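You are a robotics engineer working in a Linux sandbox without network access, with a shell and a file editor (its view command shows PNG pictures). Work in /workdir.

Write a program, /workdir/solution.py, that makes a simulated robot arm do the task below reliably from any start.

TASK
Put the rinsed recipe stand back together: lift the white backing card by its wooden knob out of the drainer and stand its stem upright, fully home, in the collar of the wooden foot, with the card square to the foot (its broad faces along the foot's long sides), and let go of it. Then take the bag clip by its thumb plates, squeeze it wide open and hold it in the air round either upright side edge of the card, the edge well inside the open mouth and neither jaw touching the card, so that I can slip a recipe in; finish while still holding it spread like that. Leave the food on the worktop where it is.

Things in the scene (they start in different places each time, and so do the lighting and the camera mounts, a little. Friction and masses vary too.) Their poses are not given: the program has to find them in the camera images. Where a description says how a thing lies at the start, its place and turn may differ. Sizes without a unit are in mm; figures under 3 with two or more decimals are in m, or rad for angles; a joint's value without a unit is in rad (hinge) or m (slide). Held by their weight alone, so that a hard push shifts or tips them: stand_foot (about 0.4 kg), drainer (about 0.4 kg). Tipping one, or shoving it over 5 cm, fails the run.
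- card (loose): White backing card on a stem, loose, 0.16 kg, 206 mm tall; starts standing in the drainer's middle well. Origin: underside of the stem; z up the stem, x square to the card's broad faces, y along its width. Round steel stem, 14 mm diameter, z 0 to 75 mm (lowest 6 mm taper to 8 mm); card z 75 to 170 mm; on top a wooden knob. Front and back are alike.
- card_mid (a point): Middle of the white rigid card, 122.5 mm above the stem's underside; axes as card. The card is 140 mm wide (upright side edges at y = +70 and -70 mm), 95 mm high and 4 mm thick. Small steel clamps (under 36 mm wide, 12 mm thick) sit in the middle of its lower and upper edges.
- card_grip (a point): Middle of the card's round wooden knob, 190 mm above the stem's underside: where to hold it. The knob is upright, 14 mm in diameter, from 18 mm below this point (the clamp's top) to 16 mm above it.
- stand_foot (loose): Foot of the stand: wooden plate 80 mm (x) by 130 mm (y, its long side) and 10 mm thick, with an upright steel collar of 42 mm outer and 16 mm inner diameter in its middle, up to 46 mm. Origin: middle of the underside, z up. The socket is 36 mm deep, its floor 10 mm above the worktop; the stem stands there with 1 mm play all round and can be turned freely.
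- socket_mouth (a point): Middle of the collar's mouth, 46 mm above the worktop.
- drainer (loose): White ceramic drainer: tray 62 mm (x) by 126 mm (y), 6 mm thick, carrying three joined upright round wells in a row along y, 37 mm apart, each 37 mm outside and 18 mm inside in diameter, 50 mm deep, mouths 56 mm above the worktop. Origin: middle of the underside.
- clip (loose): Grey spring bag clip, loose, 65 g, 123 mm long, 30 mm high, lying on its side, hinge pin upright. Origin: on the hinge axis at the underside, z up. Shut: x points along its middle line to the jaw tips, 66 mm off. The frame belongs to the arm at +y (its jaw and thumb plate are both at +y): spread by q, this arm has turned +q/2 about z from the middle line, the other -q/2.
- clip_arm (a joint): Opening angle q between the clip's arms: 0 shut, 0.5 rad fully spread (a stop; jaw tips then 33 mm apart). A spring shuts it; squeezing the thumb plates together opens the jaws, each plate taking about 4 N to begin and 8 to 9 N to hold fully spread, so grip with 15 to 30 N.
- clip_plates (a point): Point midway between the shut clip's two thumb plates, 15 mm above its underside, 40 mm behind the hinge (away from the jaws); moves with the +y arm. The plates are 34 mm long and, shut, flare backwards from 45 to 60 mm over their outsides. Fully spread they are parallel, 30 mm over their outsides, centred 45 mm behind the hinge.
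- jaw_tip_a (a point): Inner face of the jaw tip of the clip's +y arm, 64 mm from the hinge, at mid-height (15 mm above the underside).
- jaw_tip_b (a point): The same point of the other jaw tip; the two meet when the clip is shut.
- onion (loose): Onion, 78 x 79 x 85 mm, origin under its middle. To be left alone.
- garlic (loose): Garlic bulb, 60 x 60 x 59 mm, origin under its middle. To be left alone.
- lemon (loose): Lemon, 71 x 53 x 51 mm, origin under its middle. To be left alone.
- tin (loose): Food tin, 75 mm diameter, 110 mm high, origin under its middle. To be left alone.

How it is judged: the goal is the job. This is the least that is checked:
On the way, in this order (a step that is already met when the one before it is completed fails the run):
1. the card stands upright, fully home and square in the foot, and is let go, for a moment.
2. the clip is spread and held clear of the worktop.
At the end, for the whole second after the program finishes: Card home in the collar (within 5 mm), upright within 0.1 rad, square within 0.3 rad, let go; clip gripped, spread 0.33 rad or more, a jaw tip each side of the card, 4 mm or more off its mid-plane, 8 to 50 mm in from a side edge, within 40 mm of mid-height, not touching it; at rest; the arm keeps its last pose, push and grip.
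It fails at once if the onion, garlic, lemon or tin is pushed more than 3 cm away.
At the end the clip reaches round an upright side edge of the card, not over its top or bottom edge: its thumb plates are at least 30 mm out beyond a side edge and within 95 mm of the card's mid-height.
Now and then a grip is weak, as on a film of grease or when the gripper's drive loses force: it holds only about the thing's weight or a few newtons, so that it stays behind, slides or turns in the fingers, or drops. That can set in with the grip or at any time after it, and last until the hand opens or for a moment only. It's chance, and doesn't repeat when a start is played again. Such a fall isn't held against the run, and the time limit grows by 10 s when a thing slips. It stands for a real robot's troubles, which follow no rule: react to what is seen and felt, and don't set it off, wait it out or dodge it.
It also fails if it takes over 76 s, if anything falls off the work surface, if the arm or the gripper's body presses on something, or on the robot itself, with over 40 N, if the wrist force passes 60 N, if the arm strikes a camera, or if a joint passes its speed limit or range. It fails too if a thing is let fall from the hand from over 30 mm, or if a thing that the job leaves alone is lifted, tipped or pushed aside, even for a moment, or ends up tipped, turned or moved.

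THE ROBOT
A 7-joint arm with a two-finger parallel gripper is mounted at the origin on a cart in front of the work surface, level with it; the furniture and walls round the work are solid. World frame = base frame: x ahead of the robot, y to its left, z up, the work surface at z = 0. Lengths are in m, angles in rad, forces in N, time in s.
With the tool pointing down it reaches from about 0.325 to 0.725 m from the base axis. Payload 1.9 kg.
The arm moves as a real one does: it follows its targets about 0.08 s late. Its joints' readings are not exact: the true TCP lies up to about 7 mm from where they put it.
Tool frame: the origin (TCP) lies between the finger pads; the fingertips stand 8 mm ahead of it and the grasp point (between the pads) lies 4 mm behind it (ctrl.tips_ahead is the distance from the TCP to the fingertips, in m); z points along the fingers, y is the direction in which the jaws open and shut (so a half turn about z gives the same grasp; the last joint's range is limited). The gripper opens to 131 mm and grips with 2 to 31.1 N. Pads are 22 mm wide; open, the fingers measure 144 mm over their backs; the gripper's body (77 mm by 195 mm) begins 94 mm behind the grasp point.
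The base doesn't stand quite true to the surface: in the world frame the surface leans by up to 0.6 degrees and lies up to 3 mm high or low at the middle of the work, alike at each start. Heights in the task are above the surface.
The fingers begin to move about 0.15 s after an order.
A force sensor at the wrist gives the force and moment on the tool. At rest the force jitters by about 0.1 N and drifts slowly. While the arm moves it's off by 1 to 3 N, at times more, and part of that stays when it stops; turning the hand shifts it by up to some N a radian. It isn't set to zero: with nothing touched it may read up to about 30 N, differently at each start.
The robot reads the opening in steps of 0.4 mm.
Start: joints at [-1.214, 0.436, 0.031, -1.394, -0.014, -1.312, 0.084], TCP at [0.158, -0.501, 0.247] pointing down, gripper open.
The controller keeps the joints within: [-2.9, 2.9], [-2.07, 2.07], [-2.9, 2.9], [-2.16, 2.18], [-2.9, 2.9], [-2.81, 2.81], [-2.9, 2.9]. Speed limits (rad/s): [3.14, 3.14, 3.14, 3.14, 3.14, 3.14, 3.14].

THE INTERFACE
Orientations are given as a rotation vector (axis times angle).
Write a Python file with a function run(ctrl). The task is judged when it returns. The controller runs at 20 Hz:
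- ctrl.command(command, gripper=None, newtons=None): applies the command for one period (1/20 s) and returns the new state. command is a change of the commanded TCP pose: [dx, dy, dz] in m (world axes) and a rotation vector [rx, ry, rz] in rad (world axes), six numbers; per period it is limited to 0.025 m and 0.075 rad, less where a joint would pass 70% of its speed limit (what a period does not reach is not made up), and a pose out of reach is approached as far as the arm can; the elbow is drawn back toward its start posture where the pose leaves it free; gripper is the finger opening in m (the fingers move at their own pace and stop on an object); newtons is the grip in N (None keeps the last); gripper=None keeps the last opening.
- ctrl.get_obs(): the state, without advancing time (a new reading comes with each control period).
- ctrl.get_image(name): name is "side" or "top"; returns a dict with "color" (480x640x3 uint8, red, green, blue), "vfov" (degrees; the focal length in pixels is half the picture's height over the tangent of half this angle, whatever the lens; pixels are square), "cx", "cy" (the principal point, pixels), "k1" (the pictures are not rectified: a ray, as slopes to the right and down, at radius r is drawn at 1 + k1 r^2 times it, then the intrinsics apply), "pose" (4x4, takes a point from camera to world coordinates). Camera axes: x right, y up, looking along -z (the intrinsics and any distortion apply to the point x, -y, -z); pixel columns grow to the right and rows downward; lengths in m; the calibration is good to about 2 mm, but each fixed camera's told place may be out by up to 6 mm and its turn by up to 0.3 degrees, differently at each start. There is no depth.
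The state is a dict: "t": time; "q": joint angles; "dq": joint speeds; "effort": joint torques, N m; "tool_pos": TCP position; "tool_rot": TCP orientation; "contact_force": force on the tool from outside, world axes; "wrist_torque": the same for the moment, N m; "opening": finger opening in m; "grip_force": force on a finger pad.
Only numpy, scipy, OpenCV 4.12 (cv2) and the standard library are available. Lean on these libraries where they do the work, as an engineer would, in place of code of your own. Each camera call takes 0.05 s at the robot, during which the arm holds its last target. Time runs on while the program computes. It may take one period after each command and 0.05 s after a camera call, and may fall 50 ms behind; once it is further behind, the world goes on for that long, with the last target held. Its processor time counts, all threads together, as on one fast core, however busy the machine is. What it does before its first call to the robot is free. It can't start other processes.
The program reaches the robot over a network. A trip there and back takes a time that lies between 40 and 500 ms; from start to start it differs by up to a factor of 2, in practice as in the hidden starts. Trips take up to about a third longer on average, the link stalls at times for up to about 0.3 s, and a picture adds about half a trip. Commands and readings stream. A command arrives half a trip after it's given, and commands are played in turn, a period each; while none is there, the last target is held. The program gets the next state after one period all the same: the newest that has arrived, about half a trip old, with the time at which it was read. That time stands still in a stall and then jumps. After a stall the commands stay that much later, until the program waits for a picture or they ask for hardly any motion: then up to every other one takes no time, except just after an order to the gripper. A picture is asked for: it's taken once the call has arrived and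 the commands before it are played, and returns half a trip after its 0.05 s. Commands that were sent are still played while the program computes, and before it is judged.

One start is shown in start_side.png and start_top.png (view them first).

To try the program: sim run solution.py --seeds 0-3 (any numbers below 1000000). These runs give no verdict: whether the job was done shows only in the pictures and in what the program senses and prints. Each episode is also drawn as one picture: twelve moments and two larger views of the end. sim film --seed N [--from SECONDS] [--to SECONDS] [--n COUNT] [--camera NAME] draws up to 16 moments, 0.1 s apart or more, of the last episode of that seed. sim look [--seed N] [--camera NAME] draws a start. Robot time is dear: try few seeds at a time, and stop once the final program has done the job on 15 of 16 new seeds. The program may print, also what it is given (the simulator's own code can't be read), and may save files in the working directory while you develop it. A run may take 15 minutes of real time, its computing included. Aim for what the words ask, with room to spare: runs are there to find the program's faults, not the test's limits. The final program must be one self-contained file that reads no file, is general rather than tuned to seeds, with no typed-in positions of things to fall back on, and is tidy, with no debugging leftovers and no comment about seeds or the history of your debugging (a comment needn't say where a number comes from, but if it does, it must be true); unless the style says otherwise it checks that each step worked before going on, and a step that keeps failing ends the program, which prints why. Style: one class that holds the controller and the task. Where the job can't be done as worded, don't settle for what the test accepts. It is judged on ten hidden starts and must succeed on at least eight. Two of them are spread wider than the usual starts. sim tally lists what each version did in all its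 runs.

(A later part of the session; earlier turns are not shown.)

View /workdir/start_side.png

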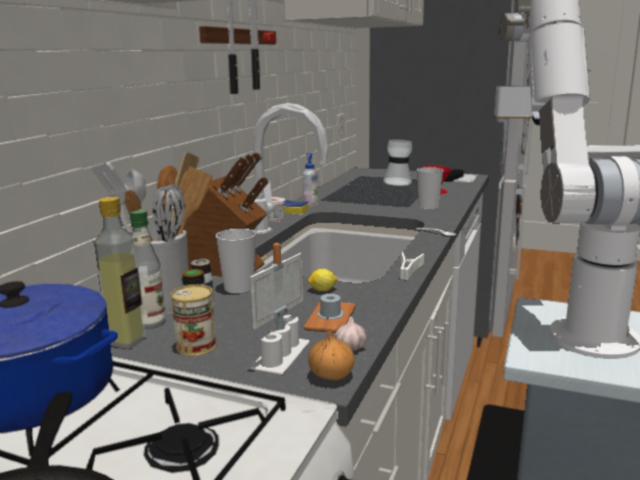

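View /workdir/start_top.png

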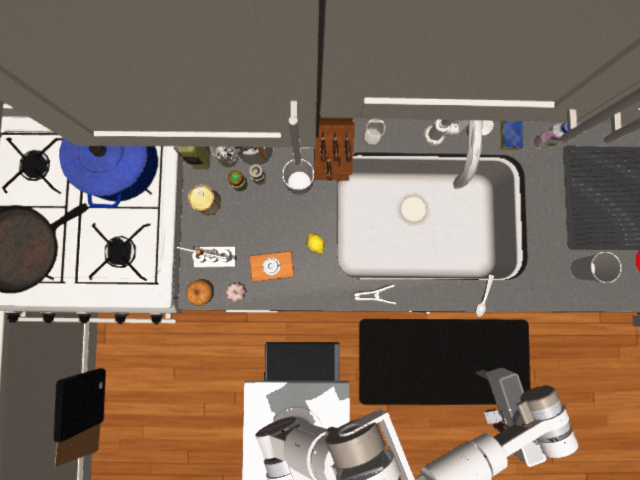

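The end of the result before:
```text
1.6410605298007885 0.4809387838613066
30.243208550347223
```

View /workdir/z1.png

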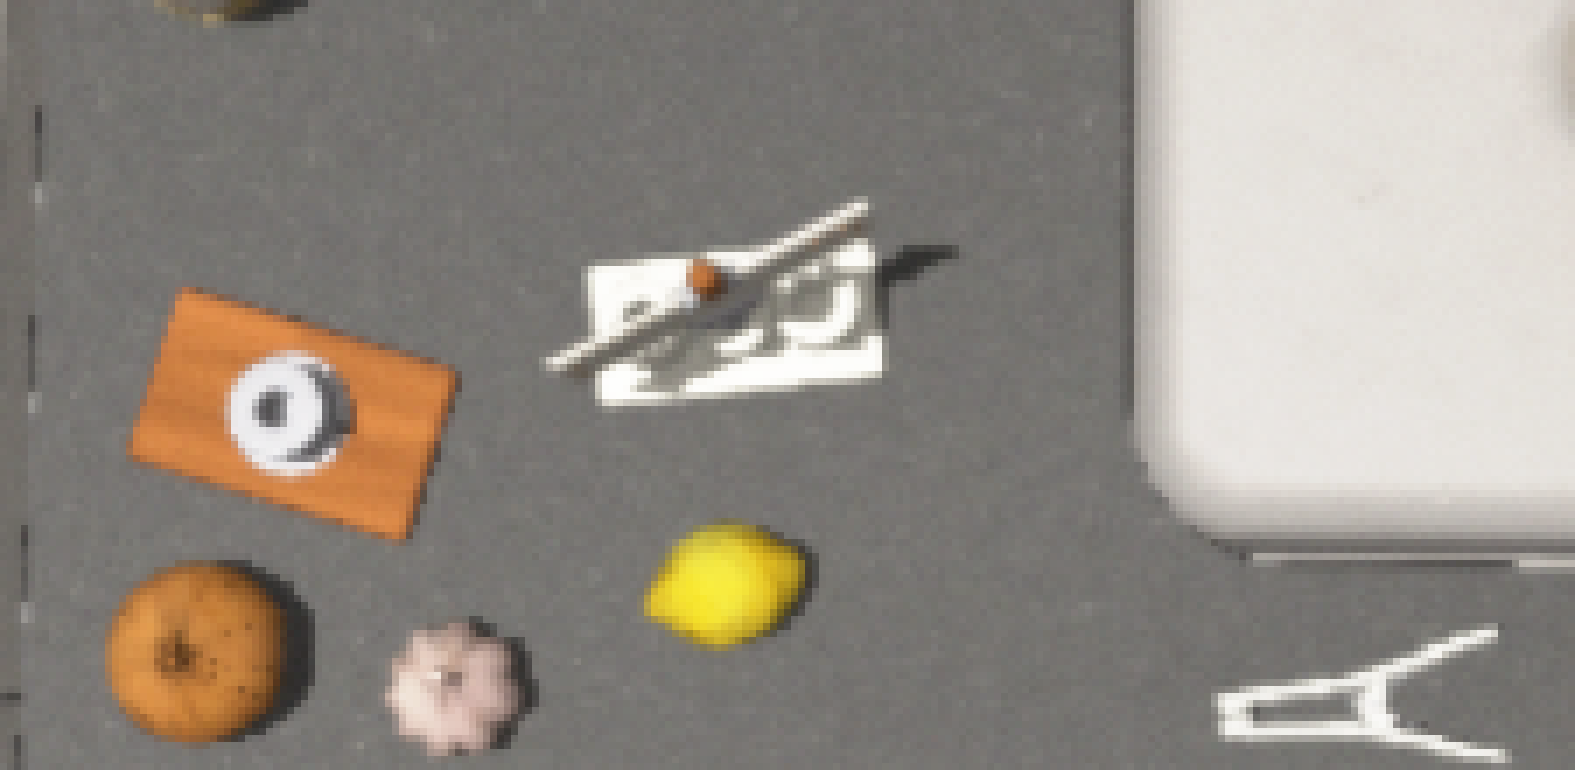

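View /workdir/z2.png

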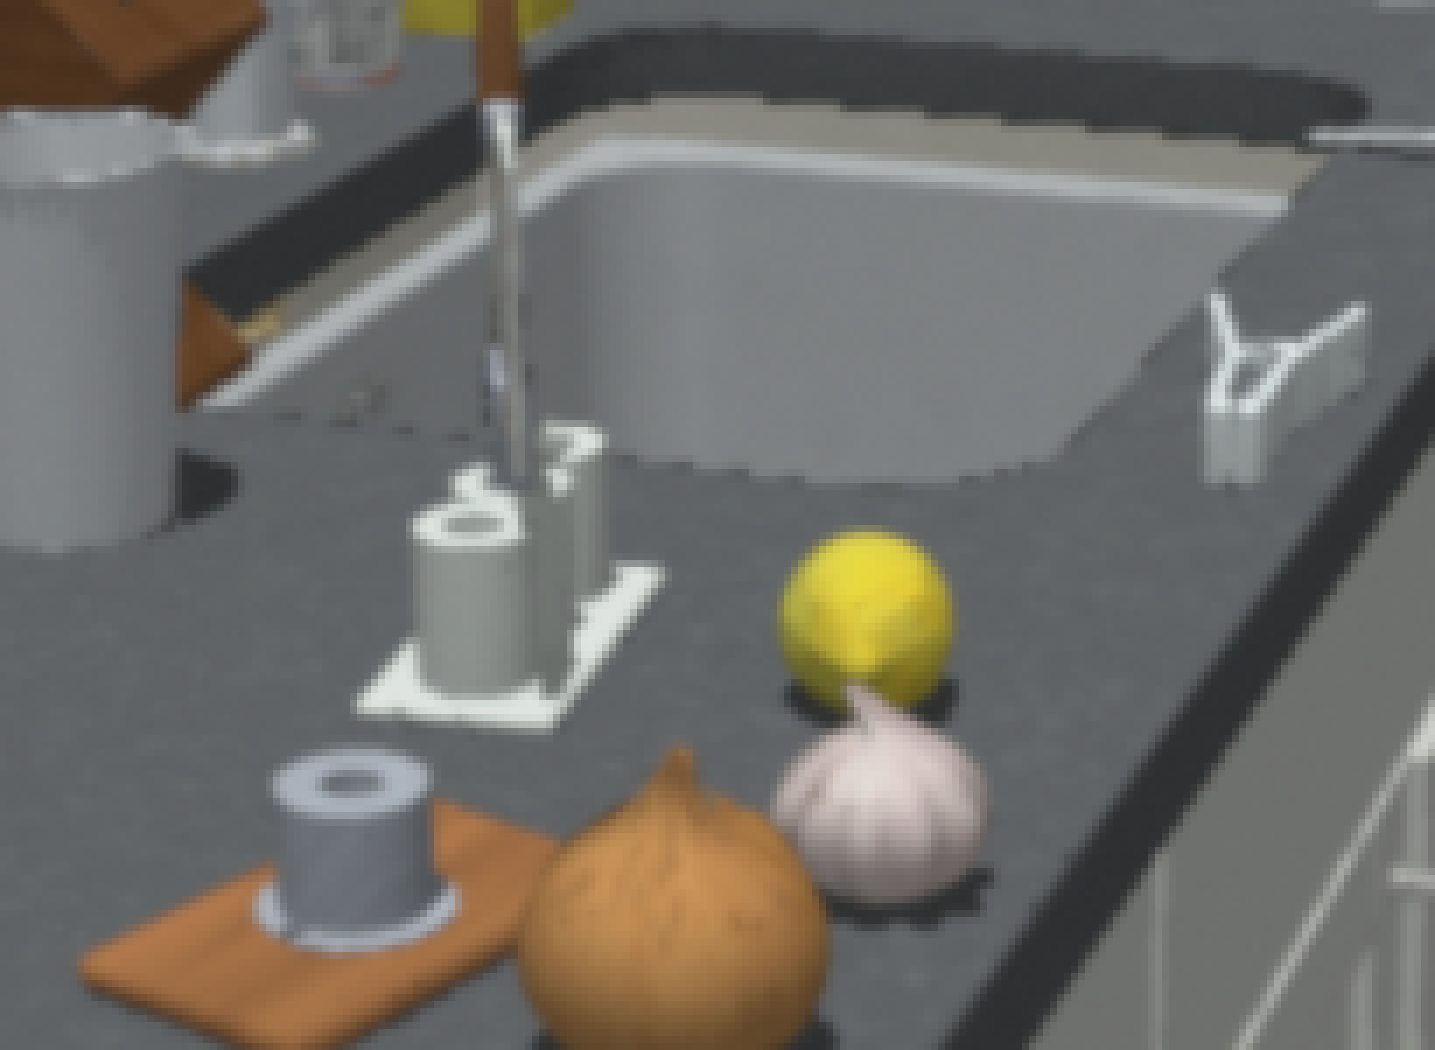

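```bash
cd /workdir; cat > dev/cam.py <<'E'
import numpy as np
class Cam:
    def __init__(s,im):
        s.f=240/np.tan(np.radians(im['vfov'])/2); s.c=np.array([im['cx'],im['cy']]); s.k=im['k1']
        P=np.array(im['pose']); s.R=P[:3,:3]*[1,-1,-1]; s.t=P[:3,3]
    def proj(s,p):
        q=(np.asarray(p)-s.t)@s.R; u=q[...,:2]/q[...,2:]
        return s.c+s.f*u*(1+s.k*(u**2).sum(-1,keepdims=True))
    def back(s,px,z):
        d=(np.asarray(px,float)-s.c)/s.f; u=d
        for _ in range(5): u=d/(1+s.k*(u**2).sum(-1,keepdims=True))
        r=np.concatenate([u,np.ones_like(u[...,:1])],-1)@s.R.T
        return s.t+r*((z-s.t[2])/r[...,2:])
E
python3 - <<'E'
import sys,pickle; sys.path.insert(0,'dev')
from cam import *
d=pickle.load(open('data/g1.pkl','rb')); c=Cam(d['top'][0]); s=Cam(d['side'][0])
for n,px,z in (('knob',(703,277),.206),('foot',(293,414),.01),('drainer',(737,322),.006),('hinge',(1375,705),.03)):
    p=c.back((185+px[0]/7-.5,200+px[1]/7-.5),z); print(n,p,(s.proj(p)-[225,220]+.5)*7)
for px in ((180,310),(180,120),(337,275),(520,275),(640,312),(337,160),(300,175),(100,135),(280,135),(195,150),(236,180)): print(px,c.back(px,0))
E
```

```text
knob [0.57632233 0.05452133 0.206     ] [484.81111499 -19.78767541]
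foot [0.53219657 0.24966292 0.01      ] [340.51437139 880.77096575]
drainer [0.57370955 0.05440629 0.006     ] [505.8000382  606.92402421]
hinge [ 0.40703867 -0.22366121  0.03      ] [1258.61555274  327.2548859 ]
(180, 310) [0.37361191 0.39225129 0.        ]
(180, 120) [0.97585079 0.41004053 0.        ]
(337, 275) [ 0.48300579 -0.09207473  0.        ]
(520, 275) [ 0.48385296 -0.66251335  0.        ]
(640, 312) [ 0.36824074 -1.04089974  0.        ]
(337, 160) [ 0.84574845 -0.0922545   0.        ]
(300, 175) [0.79714506 0.02447788 0.        ]
(100, 135) [0.92737453 0.66687532 0.        ]
(280, 135) [0.92648375 0.08901361 0.        ]
(195, 150) [0.8775176  0.35885152 0.        ]
(236, 180) [0.78075167 0.22626671 0.        ]
```

```bash
cd /workdir; cat > dev/ex1.py <<'E'
import numpy as np, pickle
from scipy.spatial.transform import Rotation as Rot
def down(yaw): return Rot.from_euler('z',yaw)*Rot.from_rotvec([np.pi,0,0])
def run(ctrl):
    log=[]; pics=[]
    o=ctrl.get_obs(); S=dict(p=o['tool_pos'].copy(),R=Rot.from_rotvec(o['tool_rot']),o=o)
    def step(d=np.zeros(6),g=None,n=None):
        S['o']=ctrl.command(d,g,n); log.append((dict(S['o']),S['p'].copy(),S['R'].as_rotvec()))
    def wait(T,g=None,n=None):
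        step(g=g,n=n)
        for i in range(int(T*20)-1): step()
    def move(p,yaw,v=0.3,w=1.0):
        p=np.array(p); dp=p-S['p']; dr=(down(yaw)*S['R'].inv()).as_rotvec()
        n=int(max(np.linalg.norm(dp)/v,np.linalg.norm(dr)/w)*20*1.57)+4
        s=np.diff((1-np.cos(np.linspace(0,np.pi,n+1)))/2)
        for a in s:
            S['p']=S['p']+a*dp; S['R']=Rot.from_rotvec(a*dr)*S['R']; step(np.r_[a*dp,a*dr])
        wait(0.6)
        o=S['o']; print('t %.1f'%o['t'],'err',np.round((o['tool_pos']-S['p'])*1e3,1),np.round((Rot.from_rotvec(o['tool_rot'])*S['R'].inv()).as_rotvec(),4),'F',np.round(o['contact_force'],2),np.round(o['wrist_torque'],3),'q',np.round(o['q'],2),o['opening'])
    def snap():
        pics.append((ctrl.get_image('top'),ctrl.get_image('side'),ctrl.get_obs()))
    snap()
    move([.42,-.25,.30],0); snap()
    move([.50,.055,.30],0); wait(1.5,g=0.0); snap()
    move([.50,.055,.30],-np.pi/2); snap()
    wait(1,g=.05)
    move([.576,.055,.26],-np.pi/2); snap()
    move([.576,.055,.197],-np.pi/2,v=.1); snap()
    wait(1.5,g=0,n=15); print(S['o']); snap()
    move([.576,.055,.27],-np.pi/2,v=.1); snap()
    move([.534,.25,.27],-np.pi/2,v=.2); snap()
    move([.534,.25,.247],-np.pi/2,v=.1); snap()
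    pickle.dump((log,pics),open('/workdir/data/ex1.pkl','wb'))
E
sim run dev/ex1.py --seeds 0
```

```text
seed 0: ran (26.22 s)
  peaks (forces smoothed over 0.04 s; joint_speed as a share of its limit): {'wrist_N': 2.18, 'joint_speed': 0.28}
  printed:
    t 3.1 err [-1.2 -0.5  0.2] [-0.0024 -0.0002 -0.0007] F [  4.21   8.95 -15.67] [ 0.168 -0.129 -0.029] q [-0.64  0.28  0.24 -1.45 -0.07 -1.41 -0.4 ] 0.13120199999999999
    t 6.0 err [-1.1 -0.6  0.2] [-0.0025 -0.0004 -0.001 ] F [  4.36   8.66 -15.41] [ 0.178 -0.118 -0.016] q [ 0.02  0.32  0.23 -1.41 -0.08 -1.43  0.25] 0.13120199999999999
    t 11.1 err [-1.2 -0.4  0.2] [-0.0004  0.0027 -0.0007] F [  4.56   9.23 -15.39] [ 0.366 -0.031  0.101] q [ 0.24  0.38 -0.08 -1.33  0.03 -1.44  1.73] 0.000394
    t 13.7 err [-1.  -0.3  0.4] [-0.0003  0.0017 -0.0004] F [  4.63   8.91 -15.28] [ 0.359 -0.017  0.096] q [ 0.14  0.56  0.03 -1.16 -0.02 -1.43  1.74] 0.050038
    t 15.8 err [-1.2 -0.3 -0.3] [-0.0005  0.0031 -0.0005] F [  4.94   9.29 -15.55] [ 0.36  -0.032  0.09 ] q [ 0.13  0.59  0.04 -1.29 -0.03 -1.27  1.75] 0.050038
    {'t': 17.725, 'q': array([ 0.12723365,  0.58711734,  0.05654448, -1.29143684, -0.03277809,
           -1.26630885,  1.75566391]), 'dq': array([-5.58949124e-03, -1.13797750e-03,  1.05946892e-02,  4.85543191e-04,
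           -4.46864451e-03,  5.06747117e-05,  2.21069354e-03]), 'effort': array([-1.18914590e+00, -3.04703085e+01, -9.72710045e-01,  8.11141042e+00,
           -7.77427528e-01,  2.86357336e-01,  3.00155370e-02]), 'tool_pos': array([0.57486547, 0.0545969 , 0.19718686]), 'tool_rot': array([ 2.21937183e+00, -2.22078885e+00, -2.19503764e-03]), 'contact_force': array([  4.31838599,   9.24046237, -15.5100025 ]), 'wrist_torque': array([0.36105211, 0.05952148, 0.0895645 ]), 'grip_force': 15.0014678388834, 'opening': 0.013396}
    t 20.0 err [-1.1 -0.4  0.2] [-0.0003  0.0022 -0.0006] F [  4.79   9.55 -16.98] [ 0.376 -0.04   0.096] q [ 0.11  0.54  0.09 -1.15 -0.05 -1.45  1.76] 0.013396
    t 22.7 err [-1.  -0.6  0.2] [-0.0007  0.0021 -0.001 ] F [  4.89   8.98 -17.02] [ 0.368 -0.034  0.091] q [ 0.43  0.56  0.14 -1.12 -0.07 -1.47  2.12] 0.013396
    t 24.4 err [-1.1 -0.4  0.2] [-0.0003  0.0023 -0.0006] F [  5.     8.77 -16.94] [ 0.368 -0.051  0.098] q [ 0.44  0.57  0.12 -1.17 -0.06 -1.41  2.12] 0.013396
seed 0 drawn, picture: /workdir/pics/film_3_0.png
1 run
```

```bash
cd /workdir; cat > dev/v1.py <<'E'
import sys,pickle,cv2; sys.path.insert(0,'dev')
from cam import *
log,pics=pickle.load(open('data/ex1.pkl','rb'))
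for k,name,w,sc in ((0,'top',70,4),(1,'side',70,4)):
    T=[]
    for pc in pics[1:]:
        c=Cam(pc[k]); u=c.proj(pc[2]['tool_pos']); u0=np.round(u).astype(int)+([0,0] if k==0 else [0,20])
        im=cv2.resize(pc[k]['color'][u0[1]-w:u0[1]+w,u0[0]-w:u0[0]+w,::-1],None,fx=sc,fy=sc,interpolation=cv2.INTER_CUBIC)
        cv2.circle(im,tuple(((u-u0+w+.5)*sc).astype(int)),2,(0,0,255),-1); T.append(im)
    cv2.imwrite(f'z{k+1}.png',np.vstack([np.hstack(T[i:i+3]) for i in (0,3,6)]))
E
python3 dev/v1.py
```

View /workdir/z1.png

View /workdir/z2.png

View /workdir/pics/film_3_0.png

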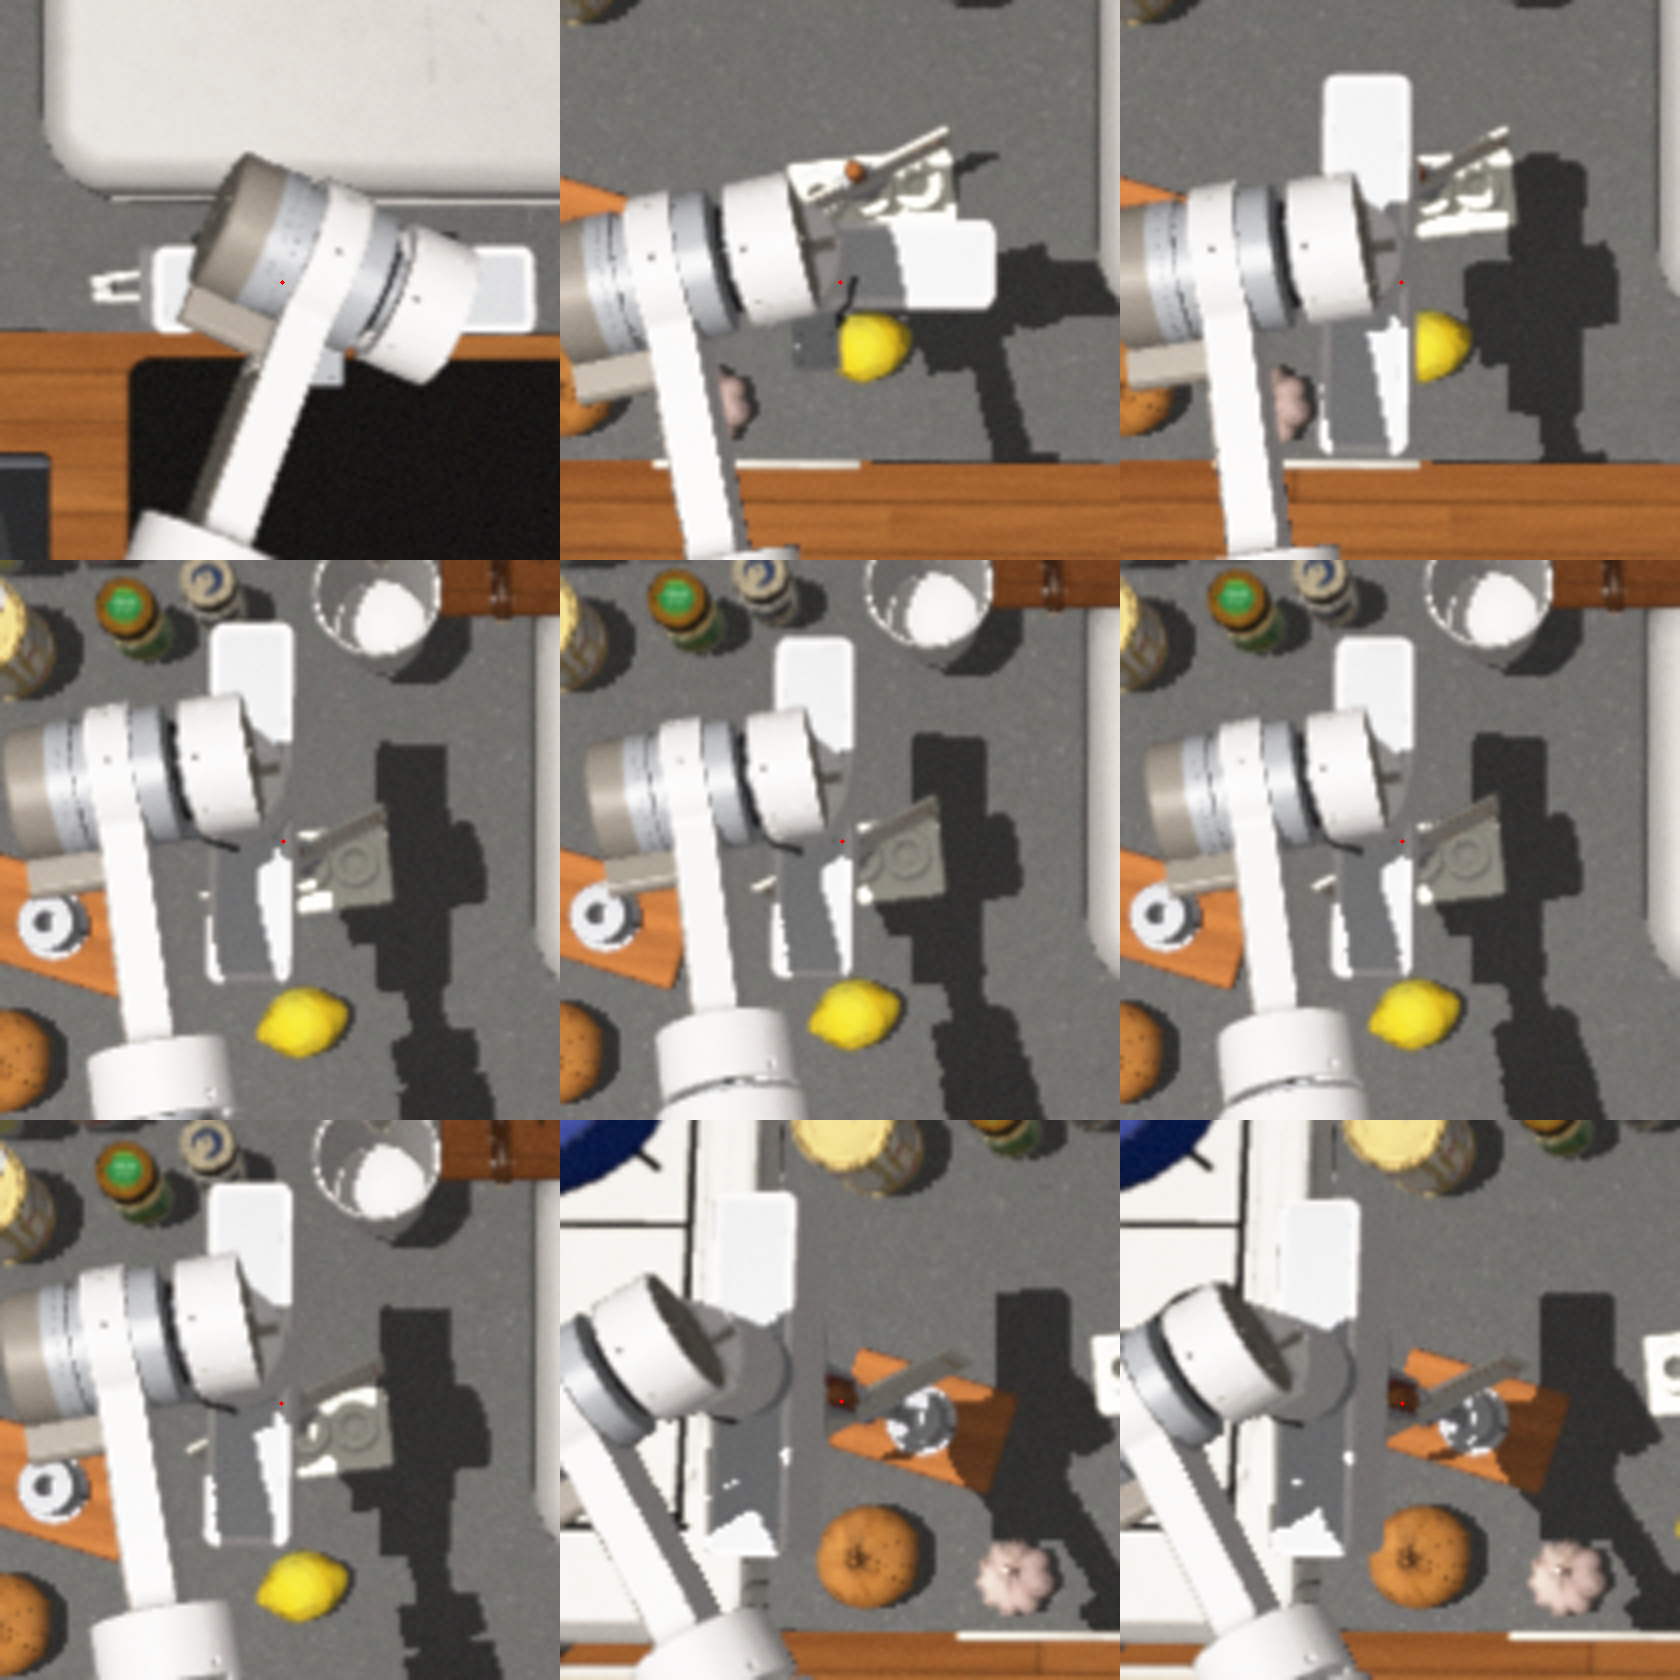

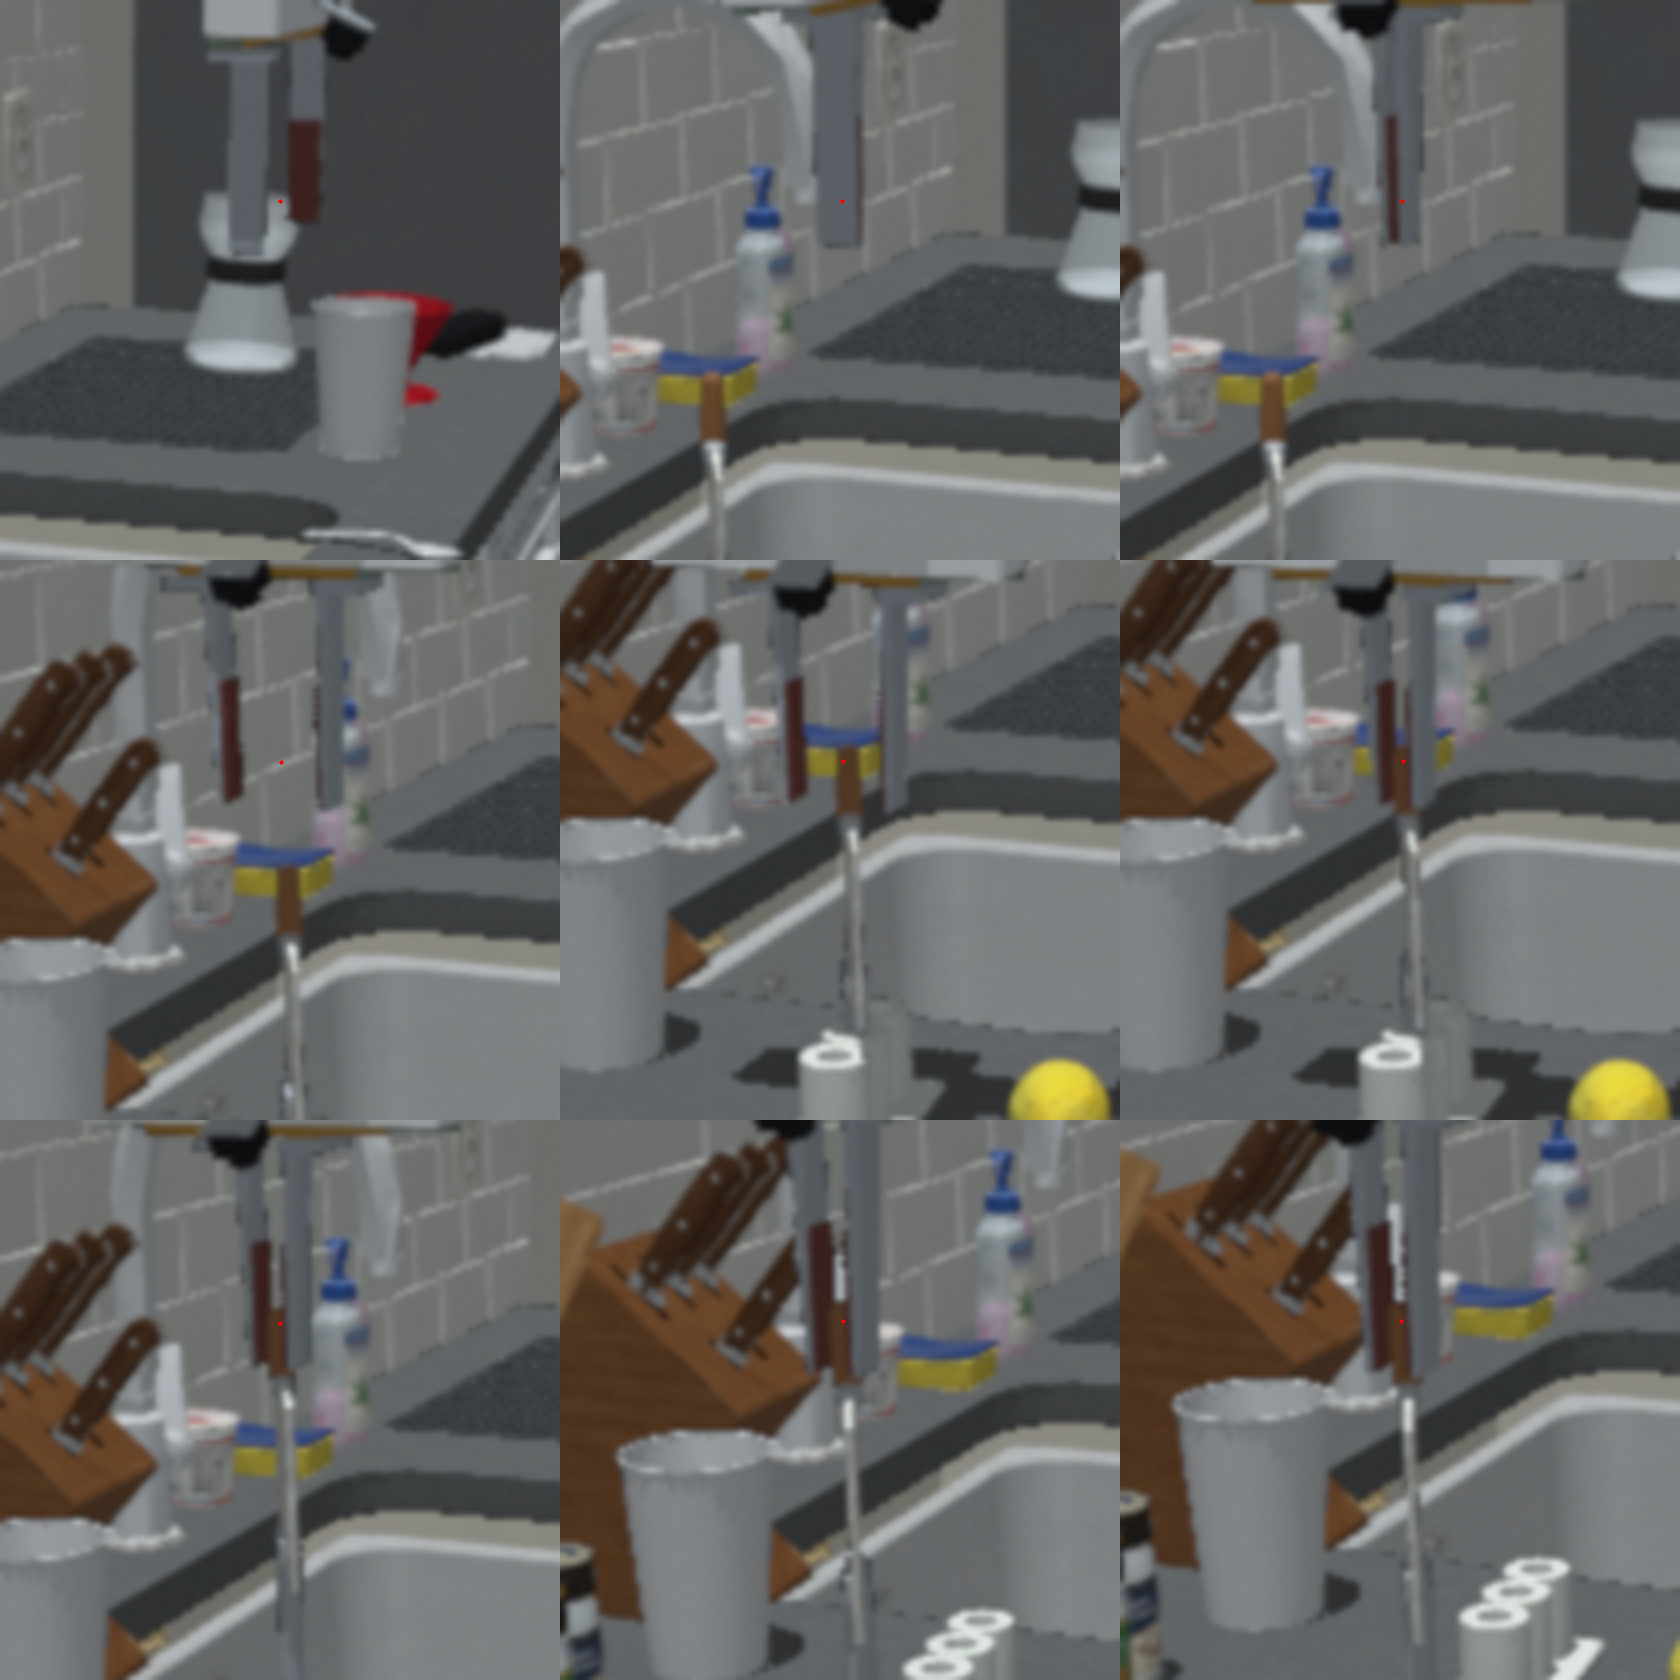

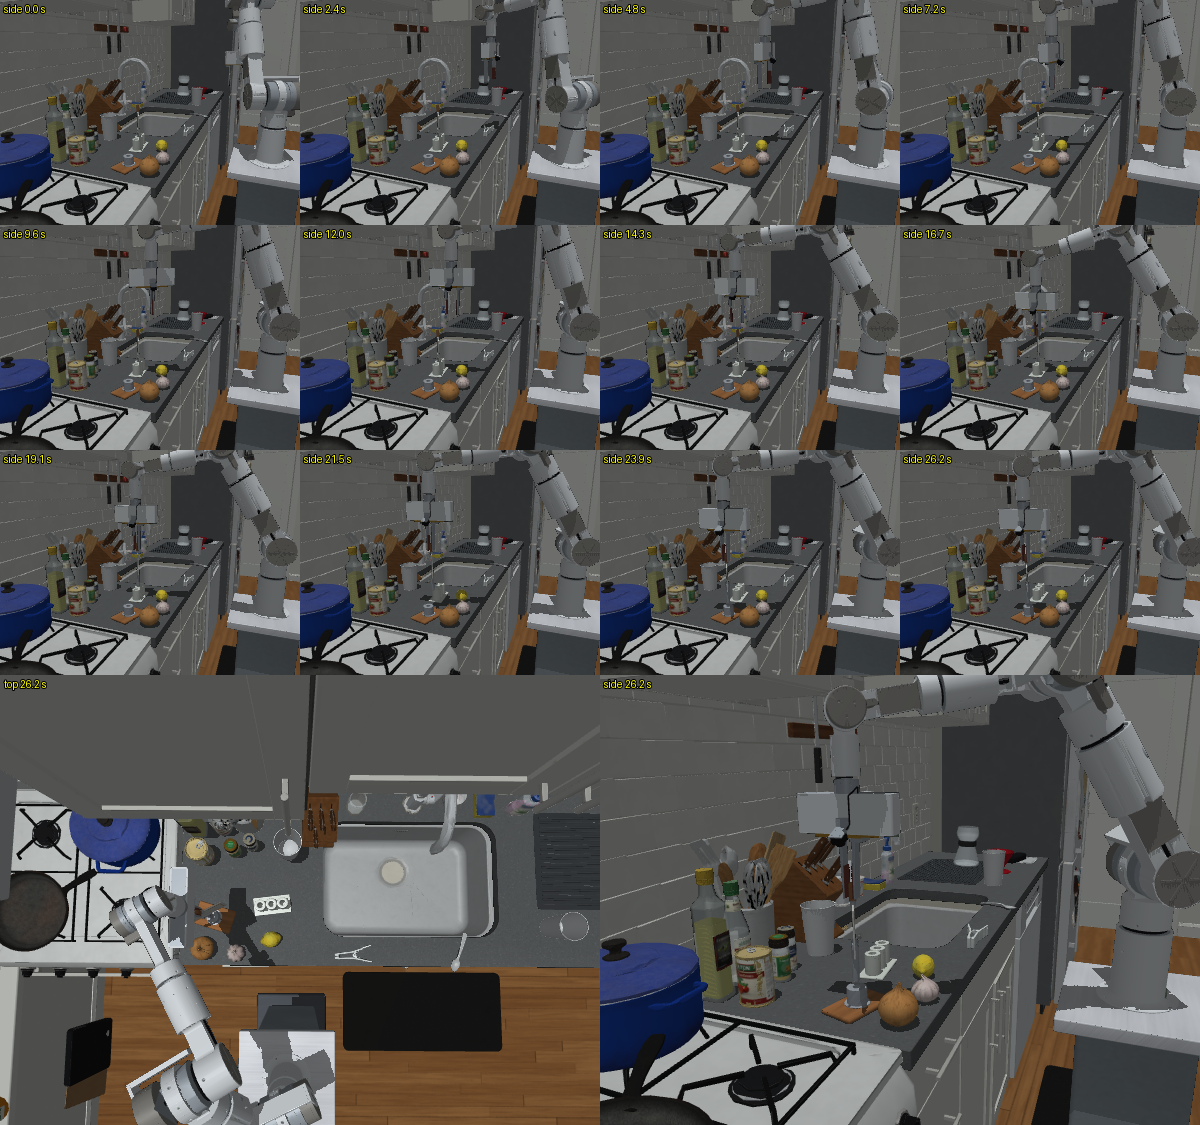

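```bash
cd /workdir; cat > dev/v2.py <<'E'
import sys,pickle,cv2; sys.path.insert(0,'dev')
from cam import *
log,pics=pickle.load(open('data/ex1.pkl','rb'))
T=[]
for i in (0,8,9):
    T.append(cv2.resize(pics[i][1]['color'][285:365,245:305,::-1],None,fx=9,fy=9,interpolation=cv2.INTER_CUBIC))
T2=[]
for i in (4,5,6):
    pc=pics[i]; c=Cam(pc[1]); u=np.round(c.proj(pc[2]['tool_pos'])).astype(int)
    T2.append(cv2.resize(pc[1]['color'][u[1]-55:u[1]+25,u[0]-30:u[0]+30,::-1],None,fx=9,fy=9,interpolation=cv2.INTER_CUBIC))
cv2.imwrite('z1.png',np.vstack([np.hstack(T),np.hstack(T2)]))
np.set_printoptions(precision=3,suppress=True,linewidth=200)
for i,(o,p,r) in enumerate(log):
    if 15.3<o['t']<21: print(i,'%.3f'%o['t'],(o['tool_pos']-p)*1e3,o['contact_force'],o['wrist_torque'],'%.4f %.1f'%(o['opening'],o['grip_force']))
E
python3 dev/v2.py
```

View /workdir/z1.png

```text
267 15.342 [-1.244 -0.681  0.721] [  4.506   9.004 -15.704] [ 0.345 -0.037  0.097] 0.0500 0.0
268 15.392 [-1.236 -0.701  0.307] [  4.673   8.731 -15.472] [ 0.341 -0.016  0.091] 0.0500 0.0
269 15.442 [-1.145 -0.503  0.305] [  4.572   8.862 -15.232] [ 0.346 -0.018  0.094] 0.0500 0.0
270 15.492 [-1.04  -0.14   0.298] [  4.434   8.988 -15.2  ] [ 0.366 -0.018  0.093] 0.0500 0.0
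271 15.542 [-1.084  0.015  0.106] [  4.526   8.816 -15.3  ] [ 0.348 -0.023  0.086] 0.0500 0.0
272 15.583 [-1.153 -0.039 -0.024] [  4.802   8.72  -15.453] [ 0.344 -0.033  0.088] 0.0500 0.0
273 15.642 [-1.146 -0.198 -0.045] [  5.112   8.758 -15.396] [ 0.356 -0.039  0.102] 0.0500 0.0
274 15.692 [-1.142 -0.271 -0.116] [  4.97    8.894 -15.489] [ 0.353 -0.05   0.1  ] 0.0500 0.0
275 15.742 [-1.187 -0.286 -0.25 ] [  5.299   9.037 -15.237] [ 0.359 -0.037  0.086] 0.0500 0.0
276 15.792 [-1.217 -0.308 -0.33 ] [  5.265   9.257 -15.541] [ 0.36  -0.032  0.1  ] 0.0500 0.0
277 15.842 [-1.19  -0.337 -0.284] [  4.94    9.295 -15.55 ] [ 0.36  -0.032  0.09 ] 0.0500 0.0
278 16.275 [-1.136 -0.402  0.157] [  4.795   9.38  -15.188] [ 0.367 -0.042  0.102] 0.0500 0.0
279 16.325 [-1.135 -0.397  0.16 ] [  4.615   9.327 -15.203] [ 0.365 -0.023  0.101] 0.0500 0.0
280 16.375 [-1.132 -0.409  0.167] [  4.604   9.179 -15.544] [ 0.364 -0.021  0.092] 0.0500 0.0
281 16.400 [-1.136 -0.382  0.164] [  4.56    9.253 -15.412] [ 0.367 -0.035  0.099] 0.0500 0.0
282 16.400 [-1.136 -0.382  0.164] [  4.56    9.253 -15.412] [ 0.367 -0.035  0.099] 0.0500 0.0
283 16.525 [-1.116 -0.378  0.175] [  4.786   9.58  -15.184] [ 0.361 -0.029  0.087] 0.0441 0.0
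284 16.575 [-1.113 -0.401  0.192] [  4.814   9.435 -15.451] [ 0.365 -0.04   0.1  ] 0.0351 0.0
285 16.625 [-1.118 -0.402  0.183] [  4.862   9.425 -15.35 ] [ 0.362 -0.034  0.079] 0.0248 0.0
286 16.675 [-1.282 -0.386  0.178] [  4.047   9.544 -14.798] [0.357 0.045 0.09 ] 0.0146 0.0
287 16.725 [-1.245 -0.387  0.17 ] [  4.481   9.612 -14.996] [0.369 0.043 0.095] 0.0134 15.0
288 16.767 [-1.214 -0.385  0.183] [  4.452   9.117 -15.44 ] [0.365 0.025 0.088] 0.0134 15.0
289 16.825 [-1.217 -0.395  0.184] [  4.727   9.208 -15.29 ] [0.369 0.034 0.097] 0.0134 15.0
290 16.875 [-1.218 -0.392  0.181] [  4.709   9.446 -15.424] [0.364 0.024 0.095] 0.0134 15.0
291 16.925 [-1.218 -0.406  0.184] [  4.763   9.238 -15.348] [0.367 0.028 0.095] 0.0134 15.0
292 16.975 [-1.192 -0.399  0.189] [  4.557   9.173 -15.318] [0.355 0.034 0.085] 0.0134 15.0
293 17.025 [-1.19  -0.401  0.18 ] [  4.523   9.087 -15.36 ] [0.36  0.029 0.087] 0.0134 15.0
294 17.075 [-1.184 -0.403  0.185] [  4.476   9.515 -15.424] [0.369 0.026 0.094] 0.0134 15.0
295 17.125 [-1.174 -0.402  0.181] [  4.679   9.076 -15.267] [0.359 0.037 0.098] 0.0134 15.0
296 17.175 [-1.163 -0.396  0.183] [  4.639   9.306 -15.285] [0.369 0.04  0.086] 0.0134 15.0
297 17.225 [-1.167 -0.4    0.182] [  4.641   9.002 -15.277] [0.353 0.045 0.094] 0.0134 15.0
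298 17.275 [-1.16  -0.401  0.181] [  4.649   9.371 -15.373] [0.373 0.048 0.087] 0.0134 15.0
299 17.325 [-1.157 -0.394  0.183] [  4.565   9.153 -15.61 ] [0.359 0.045 0.085] 0.0134 15.0
300 17.375 [-1.15  -0.396  0.186] [  4.716   9.074 -15.305] [0.349 0.045 0.094] 0.0134 15.0
301 17.417 [-1.147 -0.398  0.184] [  4.541   9.072 -15.506] [0.361 0.047 0.082] 0.0134 15.0
302 17.467 [-1.146 -0.395  0.184] [  4.644   8.873 -15.203] [0.36  0.05  0.102] 0.0134 15.0
303 17.517 [-1.149 -0.397  0.182] [  4.476   9.169 -15.139] [0.352 0.04  0.087] 0.0134 15.0
304 17.575 [-1.144 -0.391  0.185] [  4.335   8.995 -15.275] [0.36  0.055 0.092] 0.0134 15.0
305 17.625 [-1.143 -0.393  0.18 ] [  4.573   9.005 -15.364] [0.35  0.047 0.091] 0.0134 15.0
306 17.675 [-1.139 -0.391  0.186] [  4.577   8.981 -15.421] [0.353 0.053 0.092] 0.0134 15.0
307 17.725 [-1.135 -0.403  0.187] [  4.318   9.24  -15.51 ] [0.361 0.06  0.09 ] 0.0134 15.0
308 18.150 [-1.128 -0.395 -0.08 ] [  4.727   9.081 -15.208] [0.366 0.054 0.092] 0.0134 15.0
309 18.208 [-1.133 -0.397 -0.881] [  4.232   9.261 -15.398] [0.363 0.063 0.097] 0.0134 15.0
310 18.258 [-1.13  -0.394 -2.186] [  4.584   9.072 -15.145] [0.36  0.056 0.088] 0.0134 15.0
311 18.308 [-1.14  -0.364 -3.983] [  4.547   8.823 -15.477] [0.353 0.041 0.089] 0.0134 15.0
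312 18.358 [-1.476 -0.311 -6.226] [  4.742   8.972 -16.737] [ 0.352 -0.055  0.085] 0.0134 15.0
313 18.408 [-2.055 -0.228 -8.508] [  4.577   8.959 -17.234] [ 0.357 -0.01   0.099] 0.0134 15.0
314 18.458 [ -2.175  -0.201 -10.069] [  4.61    8.956 -17.359] [ 0.358 -0.026  0.094] 0.0134 15.0
315 18.508 [ -1.691  -0.282 -10.963] [  4.545   9.225 -17.173] [ 0.355 -0.047  0.087] 0.0134 15.0
316 18.558 [ -1.349  -0.38  -11.886] [  3.891   9.101 -16.507] [ 0.356 -0.055  0.093] 0.0134 15.0
317 18.608 [ -1.384  -0.416 -12.921] [  4.236   9.507 -17.743] [ 0.357 -0.013  0.084] 0.0134 15.0
318 18.658 [ -1.396  -0.385 -13.773] [  4.953   9.26  -18.069] [ 0.378 -0.027  0.1  ] 0.0134 15.0
319 18.708 [ -1.287  -0.349 -14.331] [  4.845   9.349 -17.111] [ 0.364 -0.026  0.081] 0.0134 15.0
320 18.750 [ -1.197  -0.349 -15.346] [  4.831   8.827 -16.912] [ 0.364 -0.036  0.083] 0.0134 15.0
321 18.800 [ -1.15   -0.385 -15.545] [  4.577   9.776 -17.008] [ 0.353 -0.03   0.09 ] 0.0134 15.0
322 18.850 [ -1.127  -0.409 -15.573] [  4.689   9.312 -17.403] [ 0.349 -0.037  0.089] 0.0134 15.0
323 18.908 [ -1.107  -0.406 -14.662] [  5.463   8.848 -17.234] [ 0.346 -0.044  0.099] 0.0134 15.0
324 18.950 [ -1.093  -0.4   -15.001] [  4.965   9.455 -17.726] [ 0.349 -0.041  0.09 ] 0.0134 15.0
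325 19.000 [ -1.075  -0.397 -14.383] [  4.337   8.147 -17.294] [ 0.356 -0.036  0.099] 0.0134 15.0
326 19.050 [ -1.06   -0.411 -13.554] [  5.028   8.684 -17.192] [ 0.36  -0.043  0.092] 0.0134 15.0
327 19.108 [ -1.054  -0.418 -11.872] [  4.514   8.991 -16.927] [ 0.381 -0.035  0.102] 0.0134 15.0
328 19.158 [ -1.049  -0.413 -10.716] [  4.012   9.038 -16.729] [ 0.369 -0.021  0.093] 0.0134 15.0
329 19.208 [-1.046 -0.416 -9.406] [  4.624   9.282 -16.689] [ 0.374 -0.039  0.097] 0.0134 15.0
330 19.258 [-1.047 -0.409 -7.958] [  4.105   9.096 -17.297] [ 0.367 -0.025  0.102] 0.0134 15.0
331 19.308 [-1.046 -0.414 -6.395] [  3.958   8.903 -17.337] [ 0.354 -0.006  0.099] 0.0134 15.0
332 19.358 [-1.055 -0.419 -4.737] [  4.043   8.422 -18.276] [ 0.339 -0.017  0.09 ] 0.0134 15.0
333 19.408 [-1.054 -0.409 -2.996] [  4.711   9.099 -17.252] [ 0.365 -0.029  0.093] 0.0134 15.0
334 19.458 [-1.063 -0.412 -1.483] [  4.662   9.322 -16.846] [ 0.361 -0.039  0.098] 0.0134 15.0
335 19.500 [-1.064 -0.407 -0.602] [  4.85    9.31  -16.868] [ 0.365 -0.024  0.095] 0.0134 15.0
336 19.558 [-1.086 -0.409  0.02 ] [  5.37    9.318 -16.685] [ 0.384 -0.046  0.102] 0.0134 15.0
337 19.608 [-1.143 -0.391  0.081] [  5.292   9.664 -17.1  ] [ 0.384 -0.055  0.101] 0.0134 15.0
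338 19.650 [-1.216 -0.38  -0.013] [  5.065   9.557 -16.81 ] [ 0.374 -0.035  0.105] 0.0134 15.0
339 19.700 [-1.215 -0.367 -0.044] [  5.157   9.473 -17.275] [ 0.377 -0.036  0.1  ] 0.0134 15.0
340 19.750 [-1.164 -0.374  0.035] [  4.921   9.38  -16.899] [ 0.387 -0.055  0.103] 0.0134 15.0
341 19.808 [-1.153 -0.393  0.064] [  5.344   9.528 -16.932] [ 0.374 -0.039  0.082] 0.0134 15.0
342 19.858 [-1.132 -0.391  0.081] [  5.093   9.423 -16.664] [ 0.368 -0.043  0.103] 0.0134 15.0
343 19.900 [-1.103 -0.374  0.123] [  4.713   9.517 -16.897] [ 0.378 -0.045  0.103] 0.0134 15.0
344 19.950 [-1.087 -0.377  0.185] [  4.809   9.303 -16.684] [ 0.389 -0.04   0.102] 0.0134 15.0
345 20.008 [-1.057 -0.377  0.227] [  4.792   9.554 -16.979] [ 0.376 -0.04   0.096] 0.0134 15.0
346 20.442 [-0.91  -0.767  0.324] [  5.179   9.68  -16.839] [ 0.378 -0.052  0.106] 0.0134 15.0
347 20.492 [-0.661 -1.943  0.334] [  4.82   9.47 -16.98] [ 0.372 -0.045  0.097] 0.0134 15.0
348 20.542 [-0.242 -3.887  0.324] [  5.056   9.402 -16.562] [ 0.375 -0.053  0.099] 0.0134 15.0
349 20.592 [ 0.223 -6.588  0.276] [  5.537   9.351 -16.955] [ 0.379 -0.046  0.1  ] 0.0134 15.0
350 20.642 [ 0.697 -9.773  0.235] [  5.344   8.524 -17.224] [ 0.331 -0.055  0.101] 0.0134 15.0
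351 20.683 [  1.243 -13.016   0.221] [  5.363   8.432 -17.393] [ 0.301 -0.036  0.101] 0.0134 15.0
352 20.742 [  1.638 -14.983   0.206] [  4.052   8.411 -17.627] [ 0.304 -0.035  0.095] 0.0134 15.0
353 20.783 [  2.301 -17.399   0.202] [  3.928   8.284 -17.054] [ 0.338 -0.039  0.092] 0.0134 15.0
354 20.842 [  2.629 -18.376   0.213] [  4.746   8.727 -16.988] [ 0.353 -0.027  0.093] 0.0134 15.0
355 20.892 [  3.183 -20.569   0.234] [  5.001   8.274 -17.426] [ 0.369 -0.036  0.102] 0.0134 15.0
356 20.942 [  3.664 -23.032   0.245] [  4.449   7.808 -17.193] [ 0.308 -0.045  0.103] 0.0134 15.0
357 20.992 [  4.016 -24.858   0.27 ] [  4.675   7.743 -16.847] [ 0.296 -0.047  0.089] 0.0134 15.0
```

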